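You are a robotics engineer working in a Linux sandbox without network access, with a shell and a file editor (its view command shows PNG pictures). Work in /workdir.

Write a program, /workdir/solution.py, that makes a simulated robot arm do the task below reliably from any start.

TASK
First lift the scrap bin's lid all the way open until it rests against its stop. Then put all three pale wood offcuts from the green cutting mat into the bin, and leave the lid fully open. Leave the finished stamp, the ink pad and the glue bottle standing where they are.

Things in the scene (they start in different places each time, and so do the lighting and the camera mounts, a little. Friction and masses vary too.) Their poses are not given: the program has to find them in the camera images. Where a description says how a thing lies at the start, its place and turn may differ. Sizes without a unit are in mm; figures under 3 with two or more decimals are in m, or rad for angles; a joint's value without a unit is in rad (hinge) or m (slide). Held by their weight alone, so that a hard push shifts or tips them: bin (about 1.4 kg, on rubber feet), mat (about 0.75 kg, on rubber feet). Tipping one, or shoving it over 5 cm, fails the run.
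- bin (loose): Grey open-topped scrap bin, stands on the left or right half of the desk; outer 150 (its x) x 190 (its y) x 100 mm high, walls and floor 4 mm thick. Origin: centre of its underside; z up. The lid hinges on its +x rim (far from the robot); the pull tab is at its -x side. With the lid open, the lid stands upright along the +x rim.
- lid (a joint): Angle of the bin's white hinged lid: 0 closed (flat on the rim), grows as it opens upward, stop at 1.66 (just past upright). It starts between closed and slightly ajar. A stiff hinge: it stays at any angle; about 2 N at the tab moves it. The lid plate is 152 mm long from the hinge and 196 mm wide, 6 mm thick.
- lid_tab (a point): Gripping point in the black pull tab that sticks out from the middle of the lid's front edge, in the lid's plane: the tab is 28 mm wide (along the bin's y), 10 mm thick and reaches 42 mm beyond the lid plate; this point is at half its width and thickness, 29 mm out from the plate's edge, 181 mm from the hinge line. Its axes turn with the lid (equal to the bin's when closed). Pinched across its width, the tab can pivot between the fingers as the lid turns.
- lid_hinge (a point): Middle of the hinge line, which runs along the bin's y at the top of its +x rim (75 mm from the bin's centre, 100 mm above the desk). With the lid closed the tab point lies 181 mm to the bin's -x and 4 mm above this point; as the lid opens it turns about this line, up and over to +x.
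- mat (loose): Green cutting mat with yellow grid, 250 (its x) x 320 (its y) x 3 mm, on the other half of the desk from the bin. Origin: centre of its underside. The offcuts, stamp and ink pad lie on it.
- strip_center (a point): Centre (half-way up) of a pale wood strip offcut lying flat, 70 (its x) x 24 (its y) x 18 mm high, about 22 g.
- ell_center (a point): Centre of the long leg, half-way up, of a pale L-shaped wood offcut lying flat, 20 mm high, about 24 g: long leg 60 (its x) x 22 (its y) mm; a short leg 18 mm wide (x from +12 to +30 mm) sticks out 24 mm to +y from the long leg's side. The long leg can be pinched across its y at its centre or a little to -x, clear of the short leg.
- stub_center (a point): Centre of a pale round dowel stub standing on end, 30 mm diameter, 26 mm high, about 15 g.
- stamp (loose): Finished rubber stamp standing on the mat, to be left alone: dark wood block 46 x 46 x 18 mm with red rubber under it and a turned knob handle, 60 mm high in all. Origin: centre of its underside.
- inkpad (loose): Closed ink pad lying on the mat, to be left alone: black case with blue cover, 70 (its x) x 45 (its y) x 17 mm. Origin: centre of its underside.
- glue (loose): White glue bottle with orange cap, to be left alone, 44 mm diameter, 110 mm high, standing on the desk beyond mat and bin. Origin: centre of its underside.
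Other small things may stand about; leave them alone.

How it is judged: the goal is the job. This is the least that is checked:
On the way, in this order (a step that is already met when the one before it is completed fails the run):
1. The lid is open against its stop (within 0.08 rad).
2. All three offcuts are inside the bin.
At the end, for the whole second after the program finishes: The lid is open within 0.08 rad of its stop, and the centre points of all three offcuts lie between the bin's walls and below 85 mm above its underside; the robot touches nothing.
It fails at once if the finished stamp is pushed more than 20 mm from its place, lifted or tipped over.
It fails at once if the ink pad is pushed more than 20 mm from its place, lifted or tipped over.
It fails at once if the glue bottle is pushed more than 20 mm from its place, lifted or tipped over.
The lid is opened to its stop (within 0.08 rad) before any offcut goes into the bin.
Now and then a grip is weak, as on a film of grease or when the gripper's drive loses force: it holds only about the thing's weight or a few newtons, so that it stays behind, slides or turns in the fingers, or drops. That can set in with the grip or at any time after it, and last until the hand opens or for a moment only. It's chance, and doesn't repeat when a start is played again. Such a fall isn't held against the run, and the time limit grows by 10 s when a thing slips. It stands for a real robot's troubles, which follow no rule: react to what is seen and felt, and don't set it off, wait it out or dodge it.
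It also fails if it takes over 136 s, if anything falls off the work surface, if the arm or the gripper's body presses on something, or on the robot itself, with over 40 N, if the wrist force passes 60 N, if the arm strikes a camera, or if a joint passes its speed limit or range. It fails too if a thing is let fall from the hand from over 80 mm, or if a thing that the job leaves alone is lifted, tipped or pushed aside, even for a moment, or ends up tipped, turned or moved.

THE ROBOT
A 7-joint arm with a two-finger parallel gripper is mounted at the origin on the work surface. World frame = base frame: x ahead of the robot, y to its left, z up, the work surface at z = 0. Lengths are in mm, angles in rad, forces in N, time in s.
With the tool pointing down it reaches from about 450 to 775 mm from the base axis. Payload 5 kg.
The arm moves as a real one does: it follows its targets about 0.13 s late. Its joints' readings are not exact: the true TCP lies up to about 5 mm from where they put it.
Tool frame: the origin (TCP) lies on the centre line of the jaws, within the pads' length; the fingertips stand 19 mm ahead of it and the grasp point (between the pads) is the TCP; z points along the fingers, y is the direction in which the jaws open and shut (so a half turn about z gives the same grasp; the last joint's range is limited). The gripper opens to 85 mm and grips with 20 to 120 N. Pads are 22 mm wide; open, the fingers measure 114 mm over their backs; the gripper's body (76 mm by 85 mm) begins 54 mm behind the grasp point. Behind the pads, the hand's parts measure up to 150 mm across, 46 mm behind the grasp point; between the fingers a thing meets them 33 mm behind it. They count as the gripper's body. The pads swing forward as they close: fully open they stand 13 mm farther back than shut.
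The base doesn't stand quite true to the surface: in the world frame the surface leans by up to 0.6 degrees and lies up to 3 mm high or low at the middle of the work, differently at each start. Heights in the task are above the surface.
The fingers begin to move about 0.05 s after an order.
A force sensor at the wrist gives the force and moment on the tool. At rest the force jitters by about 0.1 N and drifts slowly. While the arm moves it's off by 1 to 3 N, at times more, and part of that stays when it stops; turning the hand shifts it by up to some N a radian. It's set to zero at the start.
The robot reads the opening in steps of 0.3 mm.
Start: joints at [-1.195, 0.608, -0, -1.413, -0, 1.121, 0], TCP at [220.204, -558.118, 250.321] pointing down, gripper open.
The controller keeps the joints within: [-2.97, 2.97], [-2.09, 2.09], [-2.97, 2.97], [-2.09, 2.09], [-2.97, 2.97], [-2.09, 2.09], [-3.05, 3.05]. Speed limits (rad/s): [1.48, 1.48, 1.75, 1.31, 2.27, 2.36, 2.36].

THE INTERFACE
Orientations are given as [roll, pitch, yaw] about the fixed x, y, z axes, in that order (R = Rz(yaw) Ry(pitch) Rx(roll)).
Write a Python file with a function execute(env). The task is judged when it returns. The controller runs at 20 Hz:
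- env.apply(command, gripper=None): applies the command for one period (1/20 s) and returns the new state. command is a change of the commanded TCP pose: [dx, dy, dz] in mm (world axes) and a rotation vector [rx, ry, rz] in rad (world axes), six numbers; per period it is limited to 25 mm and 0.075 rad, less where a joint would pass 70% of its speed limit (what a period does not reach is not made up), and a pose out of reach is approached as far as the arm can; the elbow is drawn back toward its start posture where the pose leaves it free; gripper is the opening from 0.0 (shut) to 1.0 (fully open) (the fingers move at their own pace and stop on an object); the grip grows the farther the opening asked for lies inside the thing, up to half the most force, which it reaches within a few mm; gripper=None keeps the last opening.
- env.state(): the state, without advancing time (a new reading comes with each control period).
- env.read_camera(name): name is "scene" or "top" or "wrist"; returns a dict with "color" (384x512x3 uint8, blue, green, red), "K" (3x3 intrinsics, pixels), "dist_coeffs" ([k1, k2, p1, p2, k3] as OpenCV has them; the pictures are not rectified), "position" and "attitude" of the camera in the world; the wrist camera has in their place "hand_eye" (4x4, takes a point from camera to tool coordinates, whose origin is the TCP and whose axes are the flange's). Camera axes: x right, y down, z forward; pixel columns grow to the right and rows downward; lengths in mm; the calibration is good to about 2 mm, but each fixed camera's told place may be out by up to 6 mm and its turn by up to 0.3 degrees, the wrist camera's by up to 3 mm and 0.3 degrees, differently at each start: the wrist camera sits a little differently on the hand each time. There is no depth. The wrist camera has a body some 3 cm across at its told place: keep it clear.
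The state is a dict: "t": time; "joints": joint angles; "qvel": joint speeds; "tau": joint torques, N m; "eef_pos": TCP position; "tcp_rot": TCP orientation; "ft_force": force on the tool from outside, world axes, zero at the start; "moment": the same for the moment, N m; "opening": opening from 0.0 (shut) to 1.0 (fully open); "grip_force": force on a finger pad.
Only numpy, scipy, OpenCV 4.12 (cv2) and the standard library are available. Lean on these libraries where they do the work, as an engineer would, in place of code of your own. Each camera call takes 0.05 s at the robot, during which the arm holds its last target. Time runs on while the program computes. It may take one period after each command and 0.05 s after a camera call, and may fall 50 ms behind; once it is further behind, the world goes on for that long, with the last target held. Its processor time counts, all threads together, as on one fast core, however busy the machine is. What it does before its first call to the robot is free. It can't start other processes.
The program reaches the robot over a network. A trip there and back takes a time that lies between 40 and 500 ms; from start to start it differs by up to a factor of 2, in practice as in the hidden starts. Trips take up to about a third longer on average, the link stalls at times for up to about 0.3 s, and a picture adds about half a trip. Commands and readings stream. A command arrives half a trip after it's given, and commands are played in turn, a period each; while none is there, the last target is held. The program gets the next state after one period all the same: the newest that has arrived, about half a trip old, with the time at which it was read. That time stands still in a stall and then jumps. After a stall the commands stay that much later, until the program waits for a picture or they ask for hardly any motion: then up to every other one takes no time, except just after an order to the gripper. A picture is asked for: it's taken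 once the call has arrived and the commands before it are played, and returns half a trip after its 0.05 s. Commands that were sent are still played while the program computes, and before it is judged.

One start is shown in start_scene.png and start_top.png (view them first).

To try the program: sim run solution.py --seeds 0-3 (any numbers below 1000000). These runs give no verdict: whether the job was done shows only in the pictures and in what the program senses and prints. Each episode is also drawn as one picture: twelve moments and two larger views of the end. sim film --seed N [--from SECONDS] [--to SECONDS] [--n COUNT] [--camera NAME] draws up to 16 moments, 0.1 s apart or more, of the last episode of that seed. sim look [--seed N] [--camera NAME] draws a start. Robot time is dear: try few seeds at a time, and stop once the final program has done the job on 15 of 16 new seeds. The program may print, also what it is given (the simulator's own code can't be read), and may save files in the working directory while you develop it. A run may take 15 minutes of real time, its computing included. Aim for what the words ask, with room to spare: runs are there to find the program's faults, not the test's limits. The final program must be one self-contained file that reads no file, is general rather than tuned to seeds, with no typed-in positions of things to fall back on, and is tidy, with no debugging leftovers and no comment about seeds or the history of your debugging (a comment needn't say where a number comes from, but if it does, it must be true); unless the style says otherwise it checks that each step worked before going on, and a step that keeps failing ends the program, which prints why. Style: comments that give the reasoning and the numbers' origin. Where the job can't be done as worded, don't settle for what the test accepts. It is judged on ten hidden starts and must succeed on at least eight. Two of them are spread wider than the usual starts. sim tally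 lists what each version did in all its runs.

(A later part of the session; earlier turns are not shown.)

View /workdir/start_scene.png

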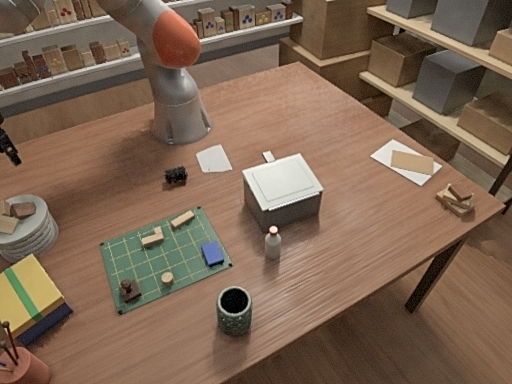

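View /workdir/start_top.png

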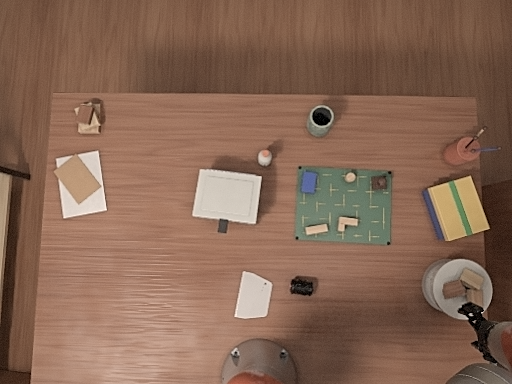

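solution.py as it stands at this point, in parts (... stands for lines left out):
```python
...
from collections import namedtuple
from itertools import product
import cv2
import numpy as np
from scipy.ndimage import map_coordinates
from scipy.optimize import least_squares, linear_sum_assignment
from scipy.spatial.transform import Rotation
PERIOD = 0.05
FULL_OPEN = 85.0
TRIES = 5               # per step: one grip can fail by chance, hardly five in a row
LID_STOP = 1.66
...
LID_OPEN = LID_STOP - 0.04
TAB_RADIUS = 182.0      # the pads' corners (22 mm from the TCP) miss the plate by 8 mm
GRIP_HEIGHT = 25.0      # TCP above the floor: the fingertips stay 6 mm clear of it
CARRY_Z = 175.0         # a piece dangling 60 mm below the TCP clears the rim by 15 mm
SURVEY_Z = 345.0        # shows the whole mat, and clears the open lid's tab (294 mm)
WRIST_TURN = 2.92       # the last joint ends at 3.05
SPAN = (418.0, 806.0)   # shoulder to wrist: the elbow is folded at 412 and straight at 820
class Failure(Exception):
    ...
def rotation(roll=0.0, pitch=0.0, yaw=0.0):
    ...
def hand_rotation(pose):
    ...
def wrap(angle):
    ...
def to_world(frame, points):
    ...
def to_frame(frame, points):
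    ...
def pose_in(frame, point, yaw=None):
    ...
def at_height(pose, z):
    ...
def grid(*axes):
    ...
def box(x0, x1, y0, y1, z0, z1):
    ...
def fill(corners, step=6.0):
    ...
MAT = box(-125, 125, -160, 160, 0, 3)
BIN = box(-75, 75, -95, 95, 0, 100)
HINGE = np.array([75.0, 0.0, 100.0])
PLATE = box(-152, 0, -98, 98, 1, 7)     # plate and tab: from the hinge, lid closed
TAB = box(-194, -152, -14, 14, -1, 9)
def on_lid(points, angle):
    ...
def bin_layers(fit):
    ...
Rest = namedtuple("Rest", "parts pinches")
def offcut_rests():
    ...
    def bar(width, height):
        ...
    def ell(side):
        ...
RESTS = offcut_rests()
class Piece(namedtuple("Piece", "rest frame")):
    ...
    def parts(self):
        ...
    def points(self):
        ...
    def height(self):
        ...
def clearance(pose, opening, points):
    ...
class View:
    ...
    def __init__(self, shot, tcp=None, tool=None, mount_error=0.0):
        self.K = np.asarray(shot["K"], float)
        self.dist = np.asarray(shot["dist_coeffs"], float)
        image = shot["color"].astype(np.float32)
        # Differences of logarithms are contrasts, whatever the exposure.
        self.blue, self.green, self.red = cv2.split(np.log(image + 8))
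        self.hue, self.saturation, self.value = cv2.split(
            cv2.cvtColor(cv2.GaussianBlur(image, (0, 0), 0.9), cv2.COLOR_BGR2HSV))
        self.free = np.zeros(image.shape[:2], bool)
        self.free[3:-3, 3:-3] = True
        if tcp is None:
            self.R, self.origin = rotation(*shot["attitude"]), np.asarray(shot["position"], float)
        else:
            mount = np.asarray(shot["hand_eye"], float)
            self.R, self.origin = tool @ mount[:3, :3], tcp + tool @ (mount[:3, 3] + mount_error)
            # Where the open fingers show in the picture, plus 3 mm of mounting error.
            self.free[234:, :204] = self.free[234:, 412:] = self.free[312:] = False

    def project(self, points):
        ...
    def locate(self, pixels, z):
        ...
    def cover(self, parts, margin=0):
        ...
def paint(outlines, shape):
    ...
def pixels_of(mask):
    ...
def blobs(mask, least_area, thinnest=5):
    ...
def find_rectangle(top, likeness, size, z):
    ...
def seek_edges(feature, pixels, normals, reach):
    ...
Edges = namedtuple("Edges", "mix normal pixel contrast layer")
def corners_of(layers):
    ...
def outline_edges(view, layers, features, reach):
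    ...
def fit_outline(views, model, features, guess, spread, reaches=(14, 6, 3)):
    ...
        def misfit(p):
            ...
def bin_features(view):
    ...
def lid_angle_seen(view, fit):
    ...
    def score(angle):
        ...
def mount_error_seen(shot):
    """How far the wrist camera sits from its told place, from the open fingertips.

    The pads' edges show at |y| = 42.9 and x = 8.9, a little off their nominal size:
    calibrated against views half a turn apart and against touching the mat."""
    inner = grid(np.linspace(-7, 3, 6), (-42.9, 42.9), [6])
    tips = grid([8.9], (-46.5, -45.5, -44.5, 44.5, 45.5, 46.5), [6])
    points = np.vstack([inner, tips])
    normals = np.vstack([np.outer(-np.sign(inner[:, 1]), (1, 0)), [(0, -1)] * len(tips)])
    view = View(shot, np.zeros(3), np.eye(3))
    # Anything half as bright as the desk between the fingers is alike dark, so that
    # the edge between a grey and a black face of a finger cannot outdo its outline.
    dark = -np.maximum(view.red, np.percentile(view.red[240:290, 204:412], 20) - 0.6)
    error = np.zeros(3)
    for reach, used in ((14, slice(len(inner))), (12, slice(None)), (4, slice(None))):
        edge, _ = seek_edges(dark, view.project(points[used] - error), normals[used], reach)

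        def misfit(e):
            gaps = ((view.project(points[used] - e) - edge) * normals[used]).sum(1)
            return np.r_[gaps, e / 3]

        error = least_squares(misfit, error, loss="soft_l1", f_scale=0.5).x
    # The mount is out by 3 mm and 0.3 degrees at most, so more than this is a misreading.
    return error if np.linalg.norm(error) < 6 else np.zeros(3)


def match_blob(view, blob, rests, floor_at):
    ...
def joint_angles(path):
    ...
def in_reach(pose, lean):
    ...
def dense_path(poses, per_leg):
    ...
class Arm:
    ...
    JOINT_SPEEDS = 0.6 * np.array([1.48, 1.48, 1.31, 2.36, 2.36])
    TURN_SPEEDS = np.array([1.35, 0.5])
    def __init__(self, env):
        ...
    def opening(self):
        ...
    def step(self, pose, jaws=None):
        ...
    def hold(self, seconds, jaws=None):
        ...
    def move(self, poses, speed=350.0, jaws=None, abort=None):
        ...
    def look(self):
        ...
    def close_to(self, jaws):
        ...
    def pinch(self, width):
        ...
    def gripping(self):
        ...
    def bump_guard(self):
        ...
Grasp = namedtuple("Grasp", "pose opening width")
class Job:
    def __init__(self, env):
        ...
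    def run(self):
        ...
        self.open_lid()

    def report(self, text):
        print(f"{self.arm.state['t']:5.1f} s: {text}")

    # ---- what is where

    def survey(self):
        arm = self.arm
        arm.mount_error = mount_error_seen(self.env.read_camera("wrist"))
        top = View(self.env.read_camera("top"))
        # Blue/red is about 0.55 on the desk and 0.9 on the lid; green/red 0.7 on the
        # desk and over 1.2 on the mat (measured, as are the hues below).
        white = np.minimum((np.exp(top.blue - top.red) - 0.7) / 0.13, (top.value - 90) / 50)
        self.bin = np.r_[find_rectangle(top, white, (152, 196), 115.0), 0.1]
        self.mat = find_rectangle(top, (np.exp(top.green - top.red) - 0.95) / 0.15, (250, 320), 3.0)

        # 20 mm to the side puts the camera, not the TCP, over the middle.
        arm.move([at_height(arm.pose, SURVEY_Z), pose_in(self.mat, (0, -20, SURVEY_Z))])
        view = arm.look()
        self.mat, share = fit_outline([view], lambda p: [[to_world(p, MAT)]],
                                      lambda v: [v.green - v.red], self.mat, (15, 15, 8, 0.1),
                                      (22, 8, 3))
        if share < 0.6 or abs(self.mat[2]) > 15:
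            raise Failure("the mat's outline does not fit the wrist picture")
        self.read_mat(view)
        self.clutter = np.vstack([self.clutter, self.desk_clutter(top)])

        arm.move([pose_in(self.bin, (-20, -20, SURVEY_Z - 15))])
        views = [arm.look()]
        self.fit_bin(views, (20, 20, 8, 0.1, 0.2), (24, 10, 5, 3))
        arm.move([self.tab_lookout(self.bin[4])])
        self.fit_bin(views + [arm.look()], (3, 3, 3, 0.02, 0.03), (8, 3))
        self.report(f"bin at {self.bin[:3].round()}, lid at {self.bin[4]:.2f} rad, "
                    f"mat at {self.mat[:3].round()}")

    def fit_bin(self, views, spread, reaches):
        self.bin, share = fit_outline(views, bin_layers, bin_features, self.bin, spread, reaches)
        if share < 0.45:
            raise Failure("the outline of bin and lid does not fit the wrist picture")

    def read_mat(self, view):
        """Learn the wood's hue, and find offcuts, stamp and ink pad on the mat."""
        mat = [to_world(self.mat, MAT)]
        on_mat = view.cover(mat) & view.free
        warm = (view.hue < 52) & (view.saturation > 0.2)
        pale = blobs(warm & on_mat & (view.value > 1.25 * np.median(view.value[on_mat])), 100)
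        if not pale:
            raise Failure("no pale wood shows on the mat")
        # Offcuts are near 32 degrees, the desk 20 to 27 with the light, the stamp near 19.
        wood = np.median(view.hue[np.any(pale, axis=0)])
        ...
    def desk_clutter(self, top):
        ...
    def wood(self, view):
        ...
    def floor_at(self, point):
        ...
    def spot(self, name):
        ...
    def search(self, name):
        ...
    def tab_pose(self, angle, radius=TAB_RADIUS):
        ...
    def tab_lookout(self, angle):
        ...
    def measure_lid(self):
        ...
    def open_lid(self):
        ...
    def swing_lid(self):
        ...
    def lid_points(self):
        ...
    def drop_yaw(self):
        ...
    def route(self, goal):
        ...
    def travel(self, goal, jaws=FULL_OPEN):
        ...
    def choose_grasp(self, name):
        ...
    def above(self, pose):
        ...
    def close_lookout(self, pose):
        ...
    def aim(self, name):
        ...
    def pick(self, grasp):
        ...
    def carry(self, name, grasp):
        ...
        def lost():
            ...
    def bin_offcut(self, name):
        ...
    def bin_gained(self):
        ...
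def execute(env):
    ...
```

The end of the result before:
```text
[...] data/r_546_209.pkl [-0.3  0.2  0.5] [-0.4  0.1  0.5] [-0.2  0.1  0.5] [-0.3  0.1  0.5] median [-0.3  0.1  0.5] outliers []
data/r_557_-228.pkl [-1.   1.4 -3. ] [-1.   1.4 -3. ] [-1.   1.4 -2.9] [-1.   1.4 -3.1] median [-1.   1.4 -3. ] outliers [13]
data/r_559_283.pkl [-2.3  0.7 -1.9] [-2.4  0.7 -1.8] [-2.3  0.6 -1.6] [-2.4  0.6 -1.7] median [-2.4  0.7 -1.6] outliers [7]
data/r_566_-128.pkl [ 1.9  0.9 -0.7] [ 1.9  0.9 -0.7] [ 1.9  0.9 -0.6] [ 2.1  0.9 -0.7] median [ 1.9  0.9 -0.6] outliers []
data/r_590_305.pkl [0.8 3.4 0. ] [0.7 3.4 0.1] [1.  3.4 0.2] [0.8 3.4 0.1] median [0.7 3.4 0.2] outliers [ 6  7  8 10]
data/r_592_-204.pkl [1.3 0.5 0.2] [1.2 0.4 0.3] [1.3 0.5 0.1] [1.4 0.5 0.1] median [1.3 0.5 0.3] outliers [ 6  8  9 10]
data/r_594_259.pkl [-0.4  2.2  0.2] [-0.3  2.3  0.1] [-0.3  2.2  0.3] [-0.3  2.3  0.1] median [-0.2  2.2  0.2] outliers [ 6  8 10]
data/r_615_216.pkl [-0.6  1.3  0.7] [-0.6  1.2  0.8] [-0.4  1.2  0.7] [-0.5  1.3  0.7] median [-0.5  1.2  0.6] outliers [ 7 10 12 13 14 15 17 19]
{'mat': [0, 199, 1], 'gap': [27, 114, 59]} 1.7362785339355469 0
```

```bash
cd /workdir; python3 - <<'E'
s=open('solution.py').read()
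def rep(a,b):
    global s
    assert s.count(a)==1,a
    s=s.replace(a,b)
rep('''    # The mount is out by 3 mm and 0.3 degrees at most, so more than this is a misreading.
    return error if np.linalg.norm(error) < 6 else np.zeros(3)
''','''    return error
''')
rep('''        self.K = np.asarray(shot["K"], float)
''','''        self.shot, self.tool = shot, tool
        self.K = np.asarray(shot["K"], float)
''')
a=s.index("    def survey(self):"); b=s.index("    def fit_bin(self")
s=s[:a]+'''    def survey(self):
        """Find bin and mat roughly from the top, then measure them with the wrist camera."""
        arm = self.arm
        first_shot = self.env.read_camera("wrist")
        top = View(self.env.read_camera("top"))
        # Blue/red is about 0.55 on the desk and 0.9 on the lid; green/red is about 0.7 on
        # the desk and over 1.1 on the mat. The lid is taken as a little ajar for a start.
        white = np.minimum((np.exp(top.blue - top.red) - 0.7) / 0.13, (top.value - 90) / 50)
        self.bin = np.r_[find_rectangle(top, white, (152, 196), 115.0), 0.1]
        self.mat = find_rectangle(top, (np.exp(top.green - top.red) - 0.95) / 0.15, (250, 320), 3.0)

        # 20 mm to the side puts the camera, not the TCP, over the middle.
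        arm.move([at_height(arm.pose, SURVEY_Z), pose_in(self.mat, (0, -20, SURVEY_Z))])
        mat_view = arm.look()
        arm.move([pose_in(self.bin, (-20, -20, SURVEY_Z - 15))])
        bin_view = arm.look()
        # The median outvotes a picture in which something dark lies behind a fingertip.
        error = np.median([mount_error_seen(shot)
                           for shot in (first_shot, mat_view.shot, bin_view.shot)], axis=0)
        # The mount is out by 3 mm and 0.3 degrees at most: much more is a misreading.
        if np.linalg.norm(error) < 5.5:
            arm.mount_error = error
        for view in (mat_view, bin_view):
            view.origin = view.origin + view.tool @ arm.mount_error

        self.mat, share = fit_outline([mat_view], lambda p: [[to_world(p, MAT)]],
                                      lambda v: [v.green - v.red], self.mat, (15, 15, 8, 0.1),
                                      (22, 8, 3))
        if share < 0.6 or abs(self.mat[2]) > 15:
            raise Failure("the mat's outline does not fit the wrist picture")
        self.read_mat(mat_view)
        self.fit_bin([bin_view], (20, 20, 8, 0.1, 0.2), (24, 10, 5, 3))
        self.clutter = np.vstack([self.clutter, self.desk_clutter(top)])
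        arm.move([self.tab_lookout(self.bin[4])])
        self.fit_bin([bin_view, arm.look()], (3, 3, 3, 0.02, 0.03), (8, 3))
        self.report(f"bin at {self.bin[:3].round()}, lid at {self.bin[4]:.2f} rad, "
                    f"mat at {self.mat[:3].round()}")

'''+s[b:]
rep("# Anything half as bright as the desk","# Anything about half as bright as the desk")
open('solution.py','w').write(s)
E
awk 'length>100{print FILENAME": "FNR}' solution.py; sed -n '/^# ----.* the job/,$p' solution.py
```

```text
# ----------------------------------------------------------------- the job

Grasp = namedtuple("Grasp", "pose opening width")


class Job:
    def __init__(self, env):
        self.env = env
        self.arm = Arm(env)
        self.bin = None         # [x, y, z, yaw, lid angle]
        self.mat = None         # [x, y, z, yaw]
        self.wood_hue = None    # the hue that parts the offcuts from desk and stamp
        self.clutter = None     # points on everything that is to be left alone
        self.pieces = {}        # offcuts outside the bin whose place is known
        self.lost_at = {}       # for the other offcuts outside it: where each was last known
        self.unseen = set()     # offcuts that a search has failed to find
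        self.pile = 4.0         # the most that floor and pieces in the bin can stack up to
        self.binned = False     # where wood showed at the last look into the bin

    def run(self):
        self.survey()
        self.open_lid()
        # The L goes first, into the empty bin: it is the one that can swing low in the hand.
        waiting = [(name, 1) for name in RESTS]
        while waiting:
            name, attempt = waiting.pop(0)
            if self.bin_offcut(name):
                self.report(f"the {name} is in the bin")
            elif attempt == TRIES:
                raise Failure(f"the {name} is not in the bin after {TRIES} tries")
            else:
                # The others may be what hides it or blocks the hand: then they go first.
                waiting.insert(len(waiting) if attempt > 1 else 0, (name, attempt + 1))
        self.travel(self.tab_lookout(self.bin[4]))
        self.measure_lid()
        self.open_lid()

    def report(self, text):
        print(f"{self.arm.state['t']:5.1f} s: {text}")

    # ---- what is where

    def survey(self):
        """Find bin and mat roughly from the top, then measure them with the wrist camera."""
        arm = self.arm
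        first_shot = self.env.read_camera("wrist")
        top = View(self.env.read_camera("top"))
        # Blue/red is about 0.55 on the desk and 0.9 on the lid; green/red is about 0.7 on
        # the desk and over 1.1 on the mat. The lid is taken as a little ajar for a start.
        white = np.minimum((np.exp(top.blue - top.red) - 0.7) / 0.13, (top.value - 90) / 50)
        self.bin = np.r_[find_rectangle(top, white, (152, 196), 115.0), 0.1]
        self.mat = find_rectangle(top, (np.exp(top.green - top.red) - 0.95) / 0.15, (250, 320), 3.0)

        # 20 mm to the side puts the camera, not the TCP, over the middle.
        arm.move([at_height(arm.pose, SURVEY_Z), pose_in(self.mat, (0, -20, SURVEY_Z))])
        mat_view = arm.look()
        arm.move([pose_in(self.bin, (-20, -20, SURVEY_Z - 15))])
        bin_view = arm.look()
        # The median outvotes a picture in which something dark lies behind a fingertip.
        error = np.median([mount_error_seen(shot)
                           for shot in (first_shot, mat_view.shot, bin_view.shot)], axis=0)
        # The mount is out by 3 mm and 0.3 degrees at most: much more is a misreading.
        if np.linalg.norm(error) < 5.5:
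            arm.mount_error = error
        for view in (mat_view, bin_view):
            view.origin = view.origin + view.tool @ arm.mount_error

        self.mat, share = fit_outline([mat_view], lambda p: [[to_world(p, MAT)]],
                                      lambda v: [v.green - v.red], self.mat, (15, 15, 8, 0.1),
                                      (22, 8, 3))
        if share < 0.6 or abs(self.mat[2]) > 15:
            raise Failure("the mat's outline does not fit the wrist picture")
        self.read_mat(mat_view)
        self.fit_bin([bin_view], (20, 20, 8, 0.1, 0.2), (24, 10, 5, 3))
        self.clutter = np.vstack([self.clutter, self.desk_clutter(top)])
        arm.move([self.tab_lookout(self.bin[4])])
        self.fit_bin([bin_view, arm.look()], (3, 3, 3, 0.02, 0.03), (8, 3))
        self.report(f"bin at {self.bin[:3].round()}, lid at {self.bin[4]:.2f} rad, "
                    f"mat at {self.mat[:3].round()}")

    def fit_bin(self, views, spread, reaches):
        self.bin, share = fit_outline(views, bin_layers, bin_features, self.bin, spread, reaches)
        if share < 0.45:
            raise Failure("the outline of bin and lid does not fit the wrist picture")

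    def read_mat(self, view):
        """Learn the wood's hue, and find offcuts, stamp and ink pad on the mat."""
        mat = [to_world(self.mat, MAT)]
        on_mat = view.cover(mat) & view.free
        warm = (view.hue < 52) & (view.saturation > 0.2)
        pale = blobs(warm & on_mat & (view.value > 1.25 * np.median(view.value[on_mat])), 100)
        if not pale:
            raise Failure("no pale wood shows on the mat")
        # Offcuts are near 32 degrees, the desk 20 to 27 with the light, the stamp near 19.
        wood = np.median(view.hue[np.any(pale, axis=0)])
        desk = np.median(view.hue[view.cover(mat, 25) & ~on_mat & view.free & warm])
        self.wood_hue = min((wood + desk) / 2, wood - 2.5)

        patches = [b for b in blobs(self.wood(view), 150) if on_mat[b].mean() > 0.5]
        if len(patches) < len(RESTS):
            raise Failure(f"only {len(patches)} offcuts show on the mat")
        matches = [[match_blob(view, patch, rests[:1], self.floor_at) for patch in patches]
                   for rests in RESTS.values()]
        _, chosen = linear_sum_assignment([[m[0] for m in row] for row in matches], maximize=True)
        self.pieces = {name: row[i][1] for name, row, i in zip(RESTS, matches, chosen)}

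        # Seen from above, a thing's silhouette on the mat contains its footprint.
        stamp = (view.hue < self.wood_hue) | (view.hue > 330)
        ink_pad = (view.hue > 190) & (view.hue < 280)
        points = []
        for name, mask, height in (("stamp", stamp, 60), ("ink pad", ink_pad, 17)):
            patches = blobs(mask & on_mat, 300)
            if not patches:
                raise Failure(f"the {name} does not show on the mat")
            footprint = view.locate(pixels_of(patches[0])[::7], self.mat[2] + 3)
            points += [footprint + (0, 0, height), footprint + (0, 0, height / 2)]
        self.clutter = np.vstack(points)

    def desk_clutter(self, top):
        """Points on whatever else stands on the desk, all taken as tall as the glue bottle."""
        near = top.cover([box(250, 900, -600, 600, 0, 0)])
        known = top.cover([to_world(self.mat, MAT), corners_of(bin_layers(self.bin))], 5)
        unlike = ((abs(top.hue - np.median(top.hue[near])) > 6) | (top.saturation < 0.2)
                  | (top.value < 0.3 * np.median(top.value[near])))
        patches = blobs(unlike & near & ~known, 20, 3)
        footprint = top.locate(pixels_of(np.any(patches, axis=0))[::2] if patches else [], 0.0)
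        return np.vstack([footprint + (0, 0, height) for height in (20, 65, 110)])

    def wood(self, view):
        return (view.hue > self.wood_hue) & (view.hue < 52) & (view.saturation > 0.2) & view.free

    def floor_at(self, point):
        on_mat = np.all(abs(to_frame(self.mat, point)[:2]) < (125 + 20, 160 + 20))
        return self.mat[2] + 3 * on_mat

    def spot(self, name):
        """Look for an offcut outside the bin from where the hand is; True if it shows."""
        view = self.arm.look()
        view.free &= ~view.cover([part for part, in bin_layers(self.bin)], 2)
        wood = self.wood(view)
        # In a bright picture red clips, which shifts the desk's hue toward the offcuts'.
        off_mat = ~view.cover([to_world(self.mat, MAT)])
        desk = off_mat & view.free & (view.hue < 52) & (view.saturation > 0.2)
        if desk.sum() > 20000:
            wood &= ~off_mat | (view.hue > np.median(view.hue[desk]) + 2.5)
        expected = self.pieces.pop(name, None)
        if expected:
            self.lost_at[name] = expected.frame[:3]
        # Other pieces are rubbed out if they have not moved, in case they touch this one.
        for other in self.pieces.values():
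            shape = view.cover(other.parts()) & view.free
            if shape.any() and wood[shape].mean() > 0.7:
                wood &= ~view.cover(other.parts(), 3)
        matches = []
        for patch in blobs(wood, 200)[:4]:
            overlap, piece = match_blob(view, patch, RESTS[name], self.floor_at)
            # Wood that stood there from the start is not an offcut.
            if overlap > 0.6 and np.hypot(*(self.clutter[:, :2] - piece.frame[:2]).T).min() > 5:
                stray = np.hypot(*(piece.frame - expected.frame)[:2]) if expected else 0.0
                matches.append((overlap - stray / 500, piece))
        if not matches:
            return False
        rest, frame = max(matches, key=lambda match: match[0])[1]
        soft = cv2.GaussianBlur(wood.astype(np.float32), (0, 0), 0.8)
        (x, y, yaw), _ = fit_outline(
            [view], lambda p: [Piece(rest, np.insert(p, 2, frame[2])).parts()], lambda v: [soft],
            np.delete(frame, 2), (4, 4, 0.1), (6, 3))
        self.pieces[name] = Piece(rest, np.array([x, y, frame[2], yaw]))
        return True

    def search(self, name):
        """Look for a lost offcut from on high: where it was lost first, then all over."""
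        middle = (self.mat[:2] + self.bin[:2]) / 2
        around = [middle + offset for offset in grid((-110, 110), (-250, 250))[[0, 1, 3, 2]]]
        for place in [self.lost_at[name][:2], self.mat[:2], *around]:
            bearing = np.arctan2(place[1], place[0])
            radius = np.clip(np.hypot(*place), 420, 720)
            # Any turn of the hand will do, so the wrist keeps the one it has.
            turn = self.arm.pose[3] - np.arctan2(self.arm.pose[1], self.arm.pose[0])
            self.travel(pose_in(np.r_[0, 0, 0, bearing], (radius, 0, SURVEY_Z), bearing + turn))
            if self.spot(name):
                return True
        return False

    # ---- the lid

    def tab_pose(self, angle, radius=TAB_RADIUS):
        """The hand at the tab, leaning only as much as it needs to reach there."""
        pose = pose_in(self.bin, on_lid((-radius, 0, 4), angle))
        leans = np.linspace(-0.45, 0.45, 451)
        leans = leans[in_reach(pose, leans)]
        if len(leans) == 0:
            raise Failure("the tab is out of reach")
        return np.r_[pose[:4], leans[abs(leans).argmin()]]

    def tab_lookout(self, angle):
        """Above the tab and a little before it, where the camera sees tab, plate and bin."""
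        return pose_in(self.bin, on_lid((-TAB_RADIUS, 0, 4), angle) + (-25 * np.sin(angle), 0, 75))

    def measure_lid(self):
        view = self.arm.look()
        self.bin[4] = lid_angle_seen(view, self.bin)
        self.fit_bin([view], (3, 3, 1, 0.02, 0.05), (8, 5, 3))
        self.report(f"lid at {self.bin[4]:.3f} rad")

    def open_lid(self):
        arm, attempts = self.arm, 0
        while self.bin[4] < LID_OPEN:
            if attempts == TRIES:
                raise Failure(f"the lid is at {self.bin[4]:.2f} rad after {TRIES} tries")
            attempts += 1
            tab, reached = self.tab_pose(self.bin[4]), self.bin[4]
            # 56 mm leaves 14 mm on each side of the tab.
            clear = max(arm.pose[2], tab[2] + 50)
            arm.move([at_height(arm.pose, clear), at_height(tab, clear)], jaws=56.0)
            if arm.move([tab], 130.0, abort=arm.bump_guard()) and arm.pinch(28):
                reached = self.swing_lid()
            else:
                self.report("no firm hold on the tab")
            arm.hold(0.4, 56.0)
            lookout = self.tab_lookout(reached)
            clear = max(arm.pose[2] + 55, lookout[2])
            arm.move([at_height(arm.pose, clear), at_height(lookout, clear)], jaws=FULL_OPEN)
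            self.measure_lid()

    def swing_lid(self):
        """Lead the tab round the hinge to the stop; returns about how far the lid came.

        The hand keeps pointing down while the tab pivots between the pads. The stop is
        hard to feel, as the bin starts to rock at about 1 N more than the swing takes.
        So the swing ends by geometry, slowly, and the camera checks the result."""
        arm = self.arm
        angle, radius, rate = self.bin[4], TAB_RADIUS, 0.0
        # The pads give, and the tab creeps in them as it pivots: after a full swing the
        # lid is 0.03 behind the hand (measured). Much more than that would rock the bin.
        end = LID_STOP + 0.015 + 0.013 * (LID_STOP - angle)
        unloaded, resting = np.array(arm.state["ft_force"]), 0.0
        while resting < 0.3:
            rate = min(rate + 0.6 * PERIOD, 0.42, 0.04 + 1.6 * (end - angle))
            angle = min(angle + rate * PERIOD, end)
            resting += PERIOD * (angle == end)
            arm.step(self.tab_pose(angle, radius))
            x, _, z = to_frame(self.bin, arm.state["eef_pos"]) - HINGE
            reached = np.arctan2(z, -x)
            lid_axes = rotation(pitch=reached, yaw=self.bin[3])
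            inward, _, onward = (arm.state["ft_force"] - unloaded) @ lid_axes
            # Yield along the lid, gently enough to stay stable with a second of delay.
            radius -= 0.15 * PERIOD * (inward - np.clip(inward, -2, 2))
            if not arm.gripping():
                self.report("the tab slipped")
                break
            if onward < -11 or abs(inward) > 25:    # the swing takes 3 to 6 N (measured)
                self.report("the lid resists")
                break
        return reached

    # ---- the offcuts

    def lid_points(self):
        lid = np.vstack([fill(PLATE, 12), fill(TAB, 12)])
        return to_world(self.bin, on_lid(lid, self.bin[4]))

    def drop_yaw(self):
        """Jaws along the bin's long side and the camera away from the lid."""
        bearing = np.arctan2(self.bin[1], self.bin[0])
        return bearing + np.clip(wrap(self.bin[3] + np.pi - bearing), -WRIST_TURN, WRIST_TURN)

    def route(self, goal):
        """Poses that lead up, across and down to the goal without brushing the open lid."""
        here, lid = self.arm.pose, self.lid_points()
        start = at_height(here, max(here[2], self.bin[2] + CARRY_Z))
        ends = to_frame(self.bin, [start[:3], goal[:3]])
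        # 215 mm to the side of the bin, the hand can turn any way beside the lid.
        side = np.sign(max(ends[:, 1], key=abs))
        lane = [pose_in(self.bin, (x, side * max(side * y, 215), z), pose[3])
                for (x, y, z), pose in zip(ends, (start, goal))]
        # Where an end is close to the lid, the way need not be clearer than that end.
        needed = np.clip(min(clearance(p, FULL_OPEN, lid) for p in (start, goal)) - 2, 2, 20)
        high = max(start[2], goal[2])
        for way in ([start, goal], [at_height(start, high), at_height(goal, high), goal],
                    [start, lane[1], goal], [start, lane[0], goal], [start, *lane, goal]):
            if all(clearance(pose, FULL_OPEN, lid) > needed for pose in dense_path(way, 14)):
                return way
        over = max(high, self.bin[2] + SURVEY_Z)
        return [at_height(start, over), at_height(goal, over), goal]

    def travel(self, goal, jaws=FULL_OPEN):
        self.arm.move(self.route(goal), jaws=jaws)

    def choose_grasp(self, name):
        """The pinch that keeps the hand clearest of everything else, or None."""
        piece = self.pieces[name]
        walls = fill(BIN, 10)
        walls = walls[(abs(walls[:, :2]) > (74, 94)).any(1)]
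        points = np.vstack([self.clutter, to_world(self.bin, walls), self.lid_points()]
                           + [p.points() for n, p in self.pieces.items() if n != name])
        points = points[np.hypot(*(points[:, :2] - piece.frame[:2]).T) < 200]
        # A tall piece must stay 11 mm short of the palm, 33 mm behind the TCP.
        height = max(GRIP_HEIGHT, piece.height() - 22)
        round_piece = piece.rest is RESTS["stub"][0]
        best, best_score = None, -np.inf
        # The hand leans only if it must: close to the bin, or at the edge of its reach.
        for leans in ([0.0], [-0.3, 0.3, -0.55, 0.55]):
            for (rank, (x, y, turn, width)), lean, half_turns, slack in product(
                    enumerate(piece.rest.pinches), leans, range(-4, 3), (24, 14)):
                yaw = piece.frame[3] + turn + half_turns * np.pi
                pose = np.r_[to_world(piece.frame, (x, y, height)), yaw, lean]
                if lean:    # keep the fingertips on the piece, and their lower corner off the floor
                    pose[:3] += rotation(yaw=yaw) @ (17 * np.sin(lean), 0, 3)
                if abs(yaw - np.arctan2(pose[1], pose[0])) > WRIST_TURN or not in_reach(pose, lean):
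                    continue
                opening = min(width + slack, FULL_OPEN)
                # A leaning hand sweeps more than its own shape on the way down.
                passed = [at_height(pose, pose[2] + z) for z in (50, 100, 150, 220)] if lean else []
                room = min(clearance(p, opening, points) for p in [pose, self.above(pose), *passed])
                # Scored in mm of room: beyond 14 mm, a good pinch and a short turn count more.
                turning = abs(yaw - self.arm.pose[3]) + abs(yaw - self.drop_yaw())
                score = (min(room, 14) - (0 if round_piece else 1.2 * rank) - 0.6 * turning
                         - 0.5 * (24 - slack) - 4 * abs(lean))
                if room > 3 and score > best_score:
                    best, best_score = Grasp(pose, opening, width), score
            if best:
                return best
        return None

    def above(self, pose):
        return np.r_[pose[:2], self.bin[2] + CARRY_Z, pose[3], 0.0]

    def close_lookout(self, pose):
        """Right above the grasp, unless the bin's wall would hide the piece from there.

        The camera is 66 mm ahead of the TCP, so a step back lets it look straight down."""
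        hover = self.above(pose)
        ahead, to_bin = hand_rotation(hover)[:, 0], self.bin[:3] - pose[:3]
        back = np.r_[hover[:3] - 50 * ahead, hover[3:]]
        hidden = np.linalg.norm(to_bin) < 190 and ahead @ to_bin > 0
        return back if hidden and clearance(back, FULL_OPEN, self.lid_points()) > 10 else hover

    def aim(self, name):
        """Hover over the offcut and measure it from close by; returns the grasp or None."""
        grasp = self.choose_grasp(name)
        if grasp:
            self.travel(self.close_lookout(grasp.pose))
            if not self.spot(name):
                self.report(f"the {name} is not where it was")
                return None
            grasp = self.choose_grasp(name)
        if not grasp:
            self.report(f"no room for the hand at the {name}")
        return grasp

    def pick(self, grasp):
        """Go down to the grasp and pinch; the hand comes back up if that fails."""
        arm, pose = self.arm, grasp.pose
        hover = at_height(pose, self.bin[2] + CARRY_Z)
        way = self.route(hover) + [at_height(pose, pose[2] + 35), pose]
        speeds = [300.0] * (len(way) - 1) + [80.0]
        if arm.move(way, speeds, grasp.opening, arm.bump_guard()) and arm.pinch(grasp.width):
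            return True
        arm.hold(0.3, grasp.opening)
        arm.move([at_height(arm.pose, hover[2])])
        return False

    def carry(self, name, grasp):
        """Take the held piece down into the bin and let go.

        Returns whether it was held all the way, and where the hand last had it."""
        arm = self.arm
        # Let go 25 mm above the highest the pile can be, as a piece may have slid down in
        # the fingers, but never so high that it falls more than about 50 mm. At x = -8 the
        # wrist is clear of the lid; the short stub can go further to the front.
        height = min(self.pile + 25, 55) + grasp.pose[2] - self.pieces[name].frame[2]
        inside = pose_in(self.bin, (-36 if name == "stub" else -8, 0, height), self.drop_yaw())
        last_held, squeezed, width = grasp.pose[:3], np.inf, arm.opening

        def lost():
            nonlocal last_held, squeezed
            # A slack grip: squeeze. Either it holds again, or the fingers meet and tell.
            if not arm.gripping() and arm.jaws > 0:
                squeezed = arm.state["t"]
                arm.step(arm.pose, 0.0)
            # Fingers that stay apart a second after that order still have the piece.
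            if arm.gripping() or (arm.state["t"] > squeezed + 1 and arm.opening > width - 3):
                last_held = np.array(arm.state["eef_pos"])
            return arm.opening < 10

        held = arm.move(self.route(self.above(inside)), 300.0, abort=lost)
        if held:
            bumped = arm.bump_guard()
            arm.move([at_height(inside, inside[2] + 25), inside], (200.0, 70.0),
                     abort=lambda: lost() or bumped())
            arm.hold(0.15)
            held = arm.gripping()
        arm.hold(0.35, grasp.opening)
        arm.move([at_height(arm.pose, self.bin[2] + CARRY_Z)])
        return held, last_held

    def bin_offcut(self, name):
        """One try at moving an offcut into the bin; True once it is there."""
        if name not in self.pieces and not self.search(name):
            if self.bin_gained():
                self.pile += 50
                return True
            if name in self.unseen:
                raise Failure(f"the {name} is nowhere to be seen")
            self.unseen.add(name)
            return False
        grasp = self.aim(name)
        if not grasp:
            return False
        if not self.pick(grasp):
            self.report(f"no firm hold on the {name}")
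            return False
        held, last_held = self.carry(name, grasp)
        if not held:
            self.report(f"the {name} slipped at {last_held.round()}")
        # From further off than 190 mm it cannot have fallen in. A piece that was
        # let go below the rim is in, even if it hides on top of the others.
        if np.hypot(*(last_held - self.bin[:3])[:2]) < 190 and (self.bin_gained() or held):
            piece = self.pieces.pop(name)
            self.pile += piece.height() if held else 50     # one that fell may stand on end
            return True
        if last_held[2] > grasp.pose[2] + 60:   # from lower down it stays about where it lay
            del self.pieces[name]
            self.lost_at[name] = last_held
        return False

    def bin_gained(self):
        """Look into the bin; True if wood shows where there was none the last time."""
        self.travel(pose_in(self.bin, (-8, 0, CARRY_Z), self.drop_yaw()))
        view = self.arm.look()
        mouth = view.cover([to_world(self.bin, box(-68, 68, -88, 88, 100, 100))])
        patches = blobs(self.wood(view) & mouth, 100)
        seen = np.any(patches, axis=0) if patches else np.zeros_like(mouth)
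        # The stub, the smallest, covers about 1400 pixels; it overhangs the others by a fifth.
        fresh = blobs(seen & ~np.asarray(self.binned), 50, 3)
        self.binned = seen
        return sum(patch.sum() for patch in fresh) > 150


def execute(env):
    job = Job(env)
    try:
        job.run()
        job.report("done: the lid is open and all three offcuts are in the bin")
    except Failure as failure:
        job.report(f"stopped: {failure}")
```

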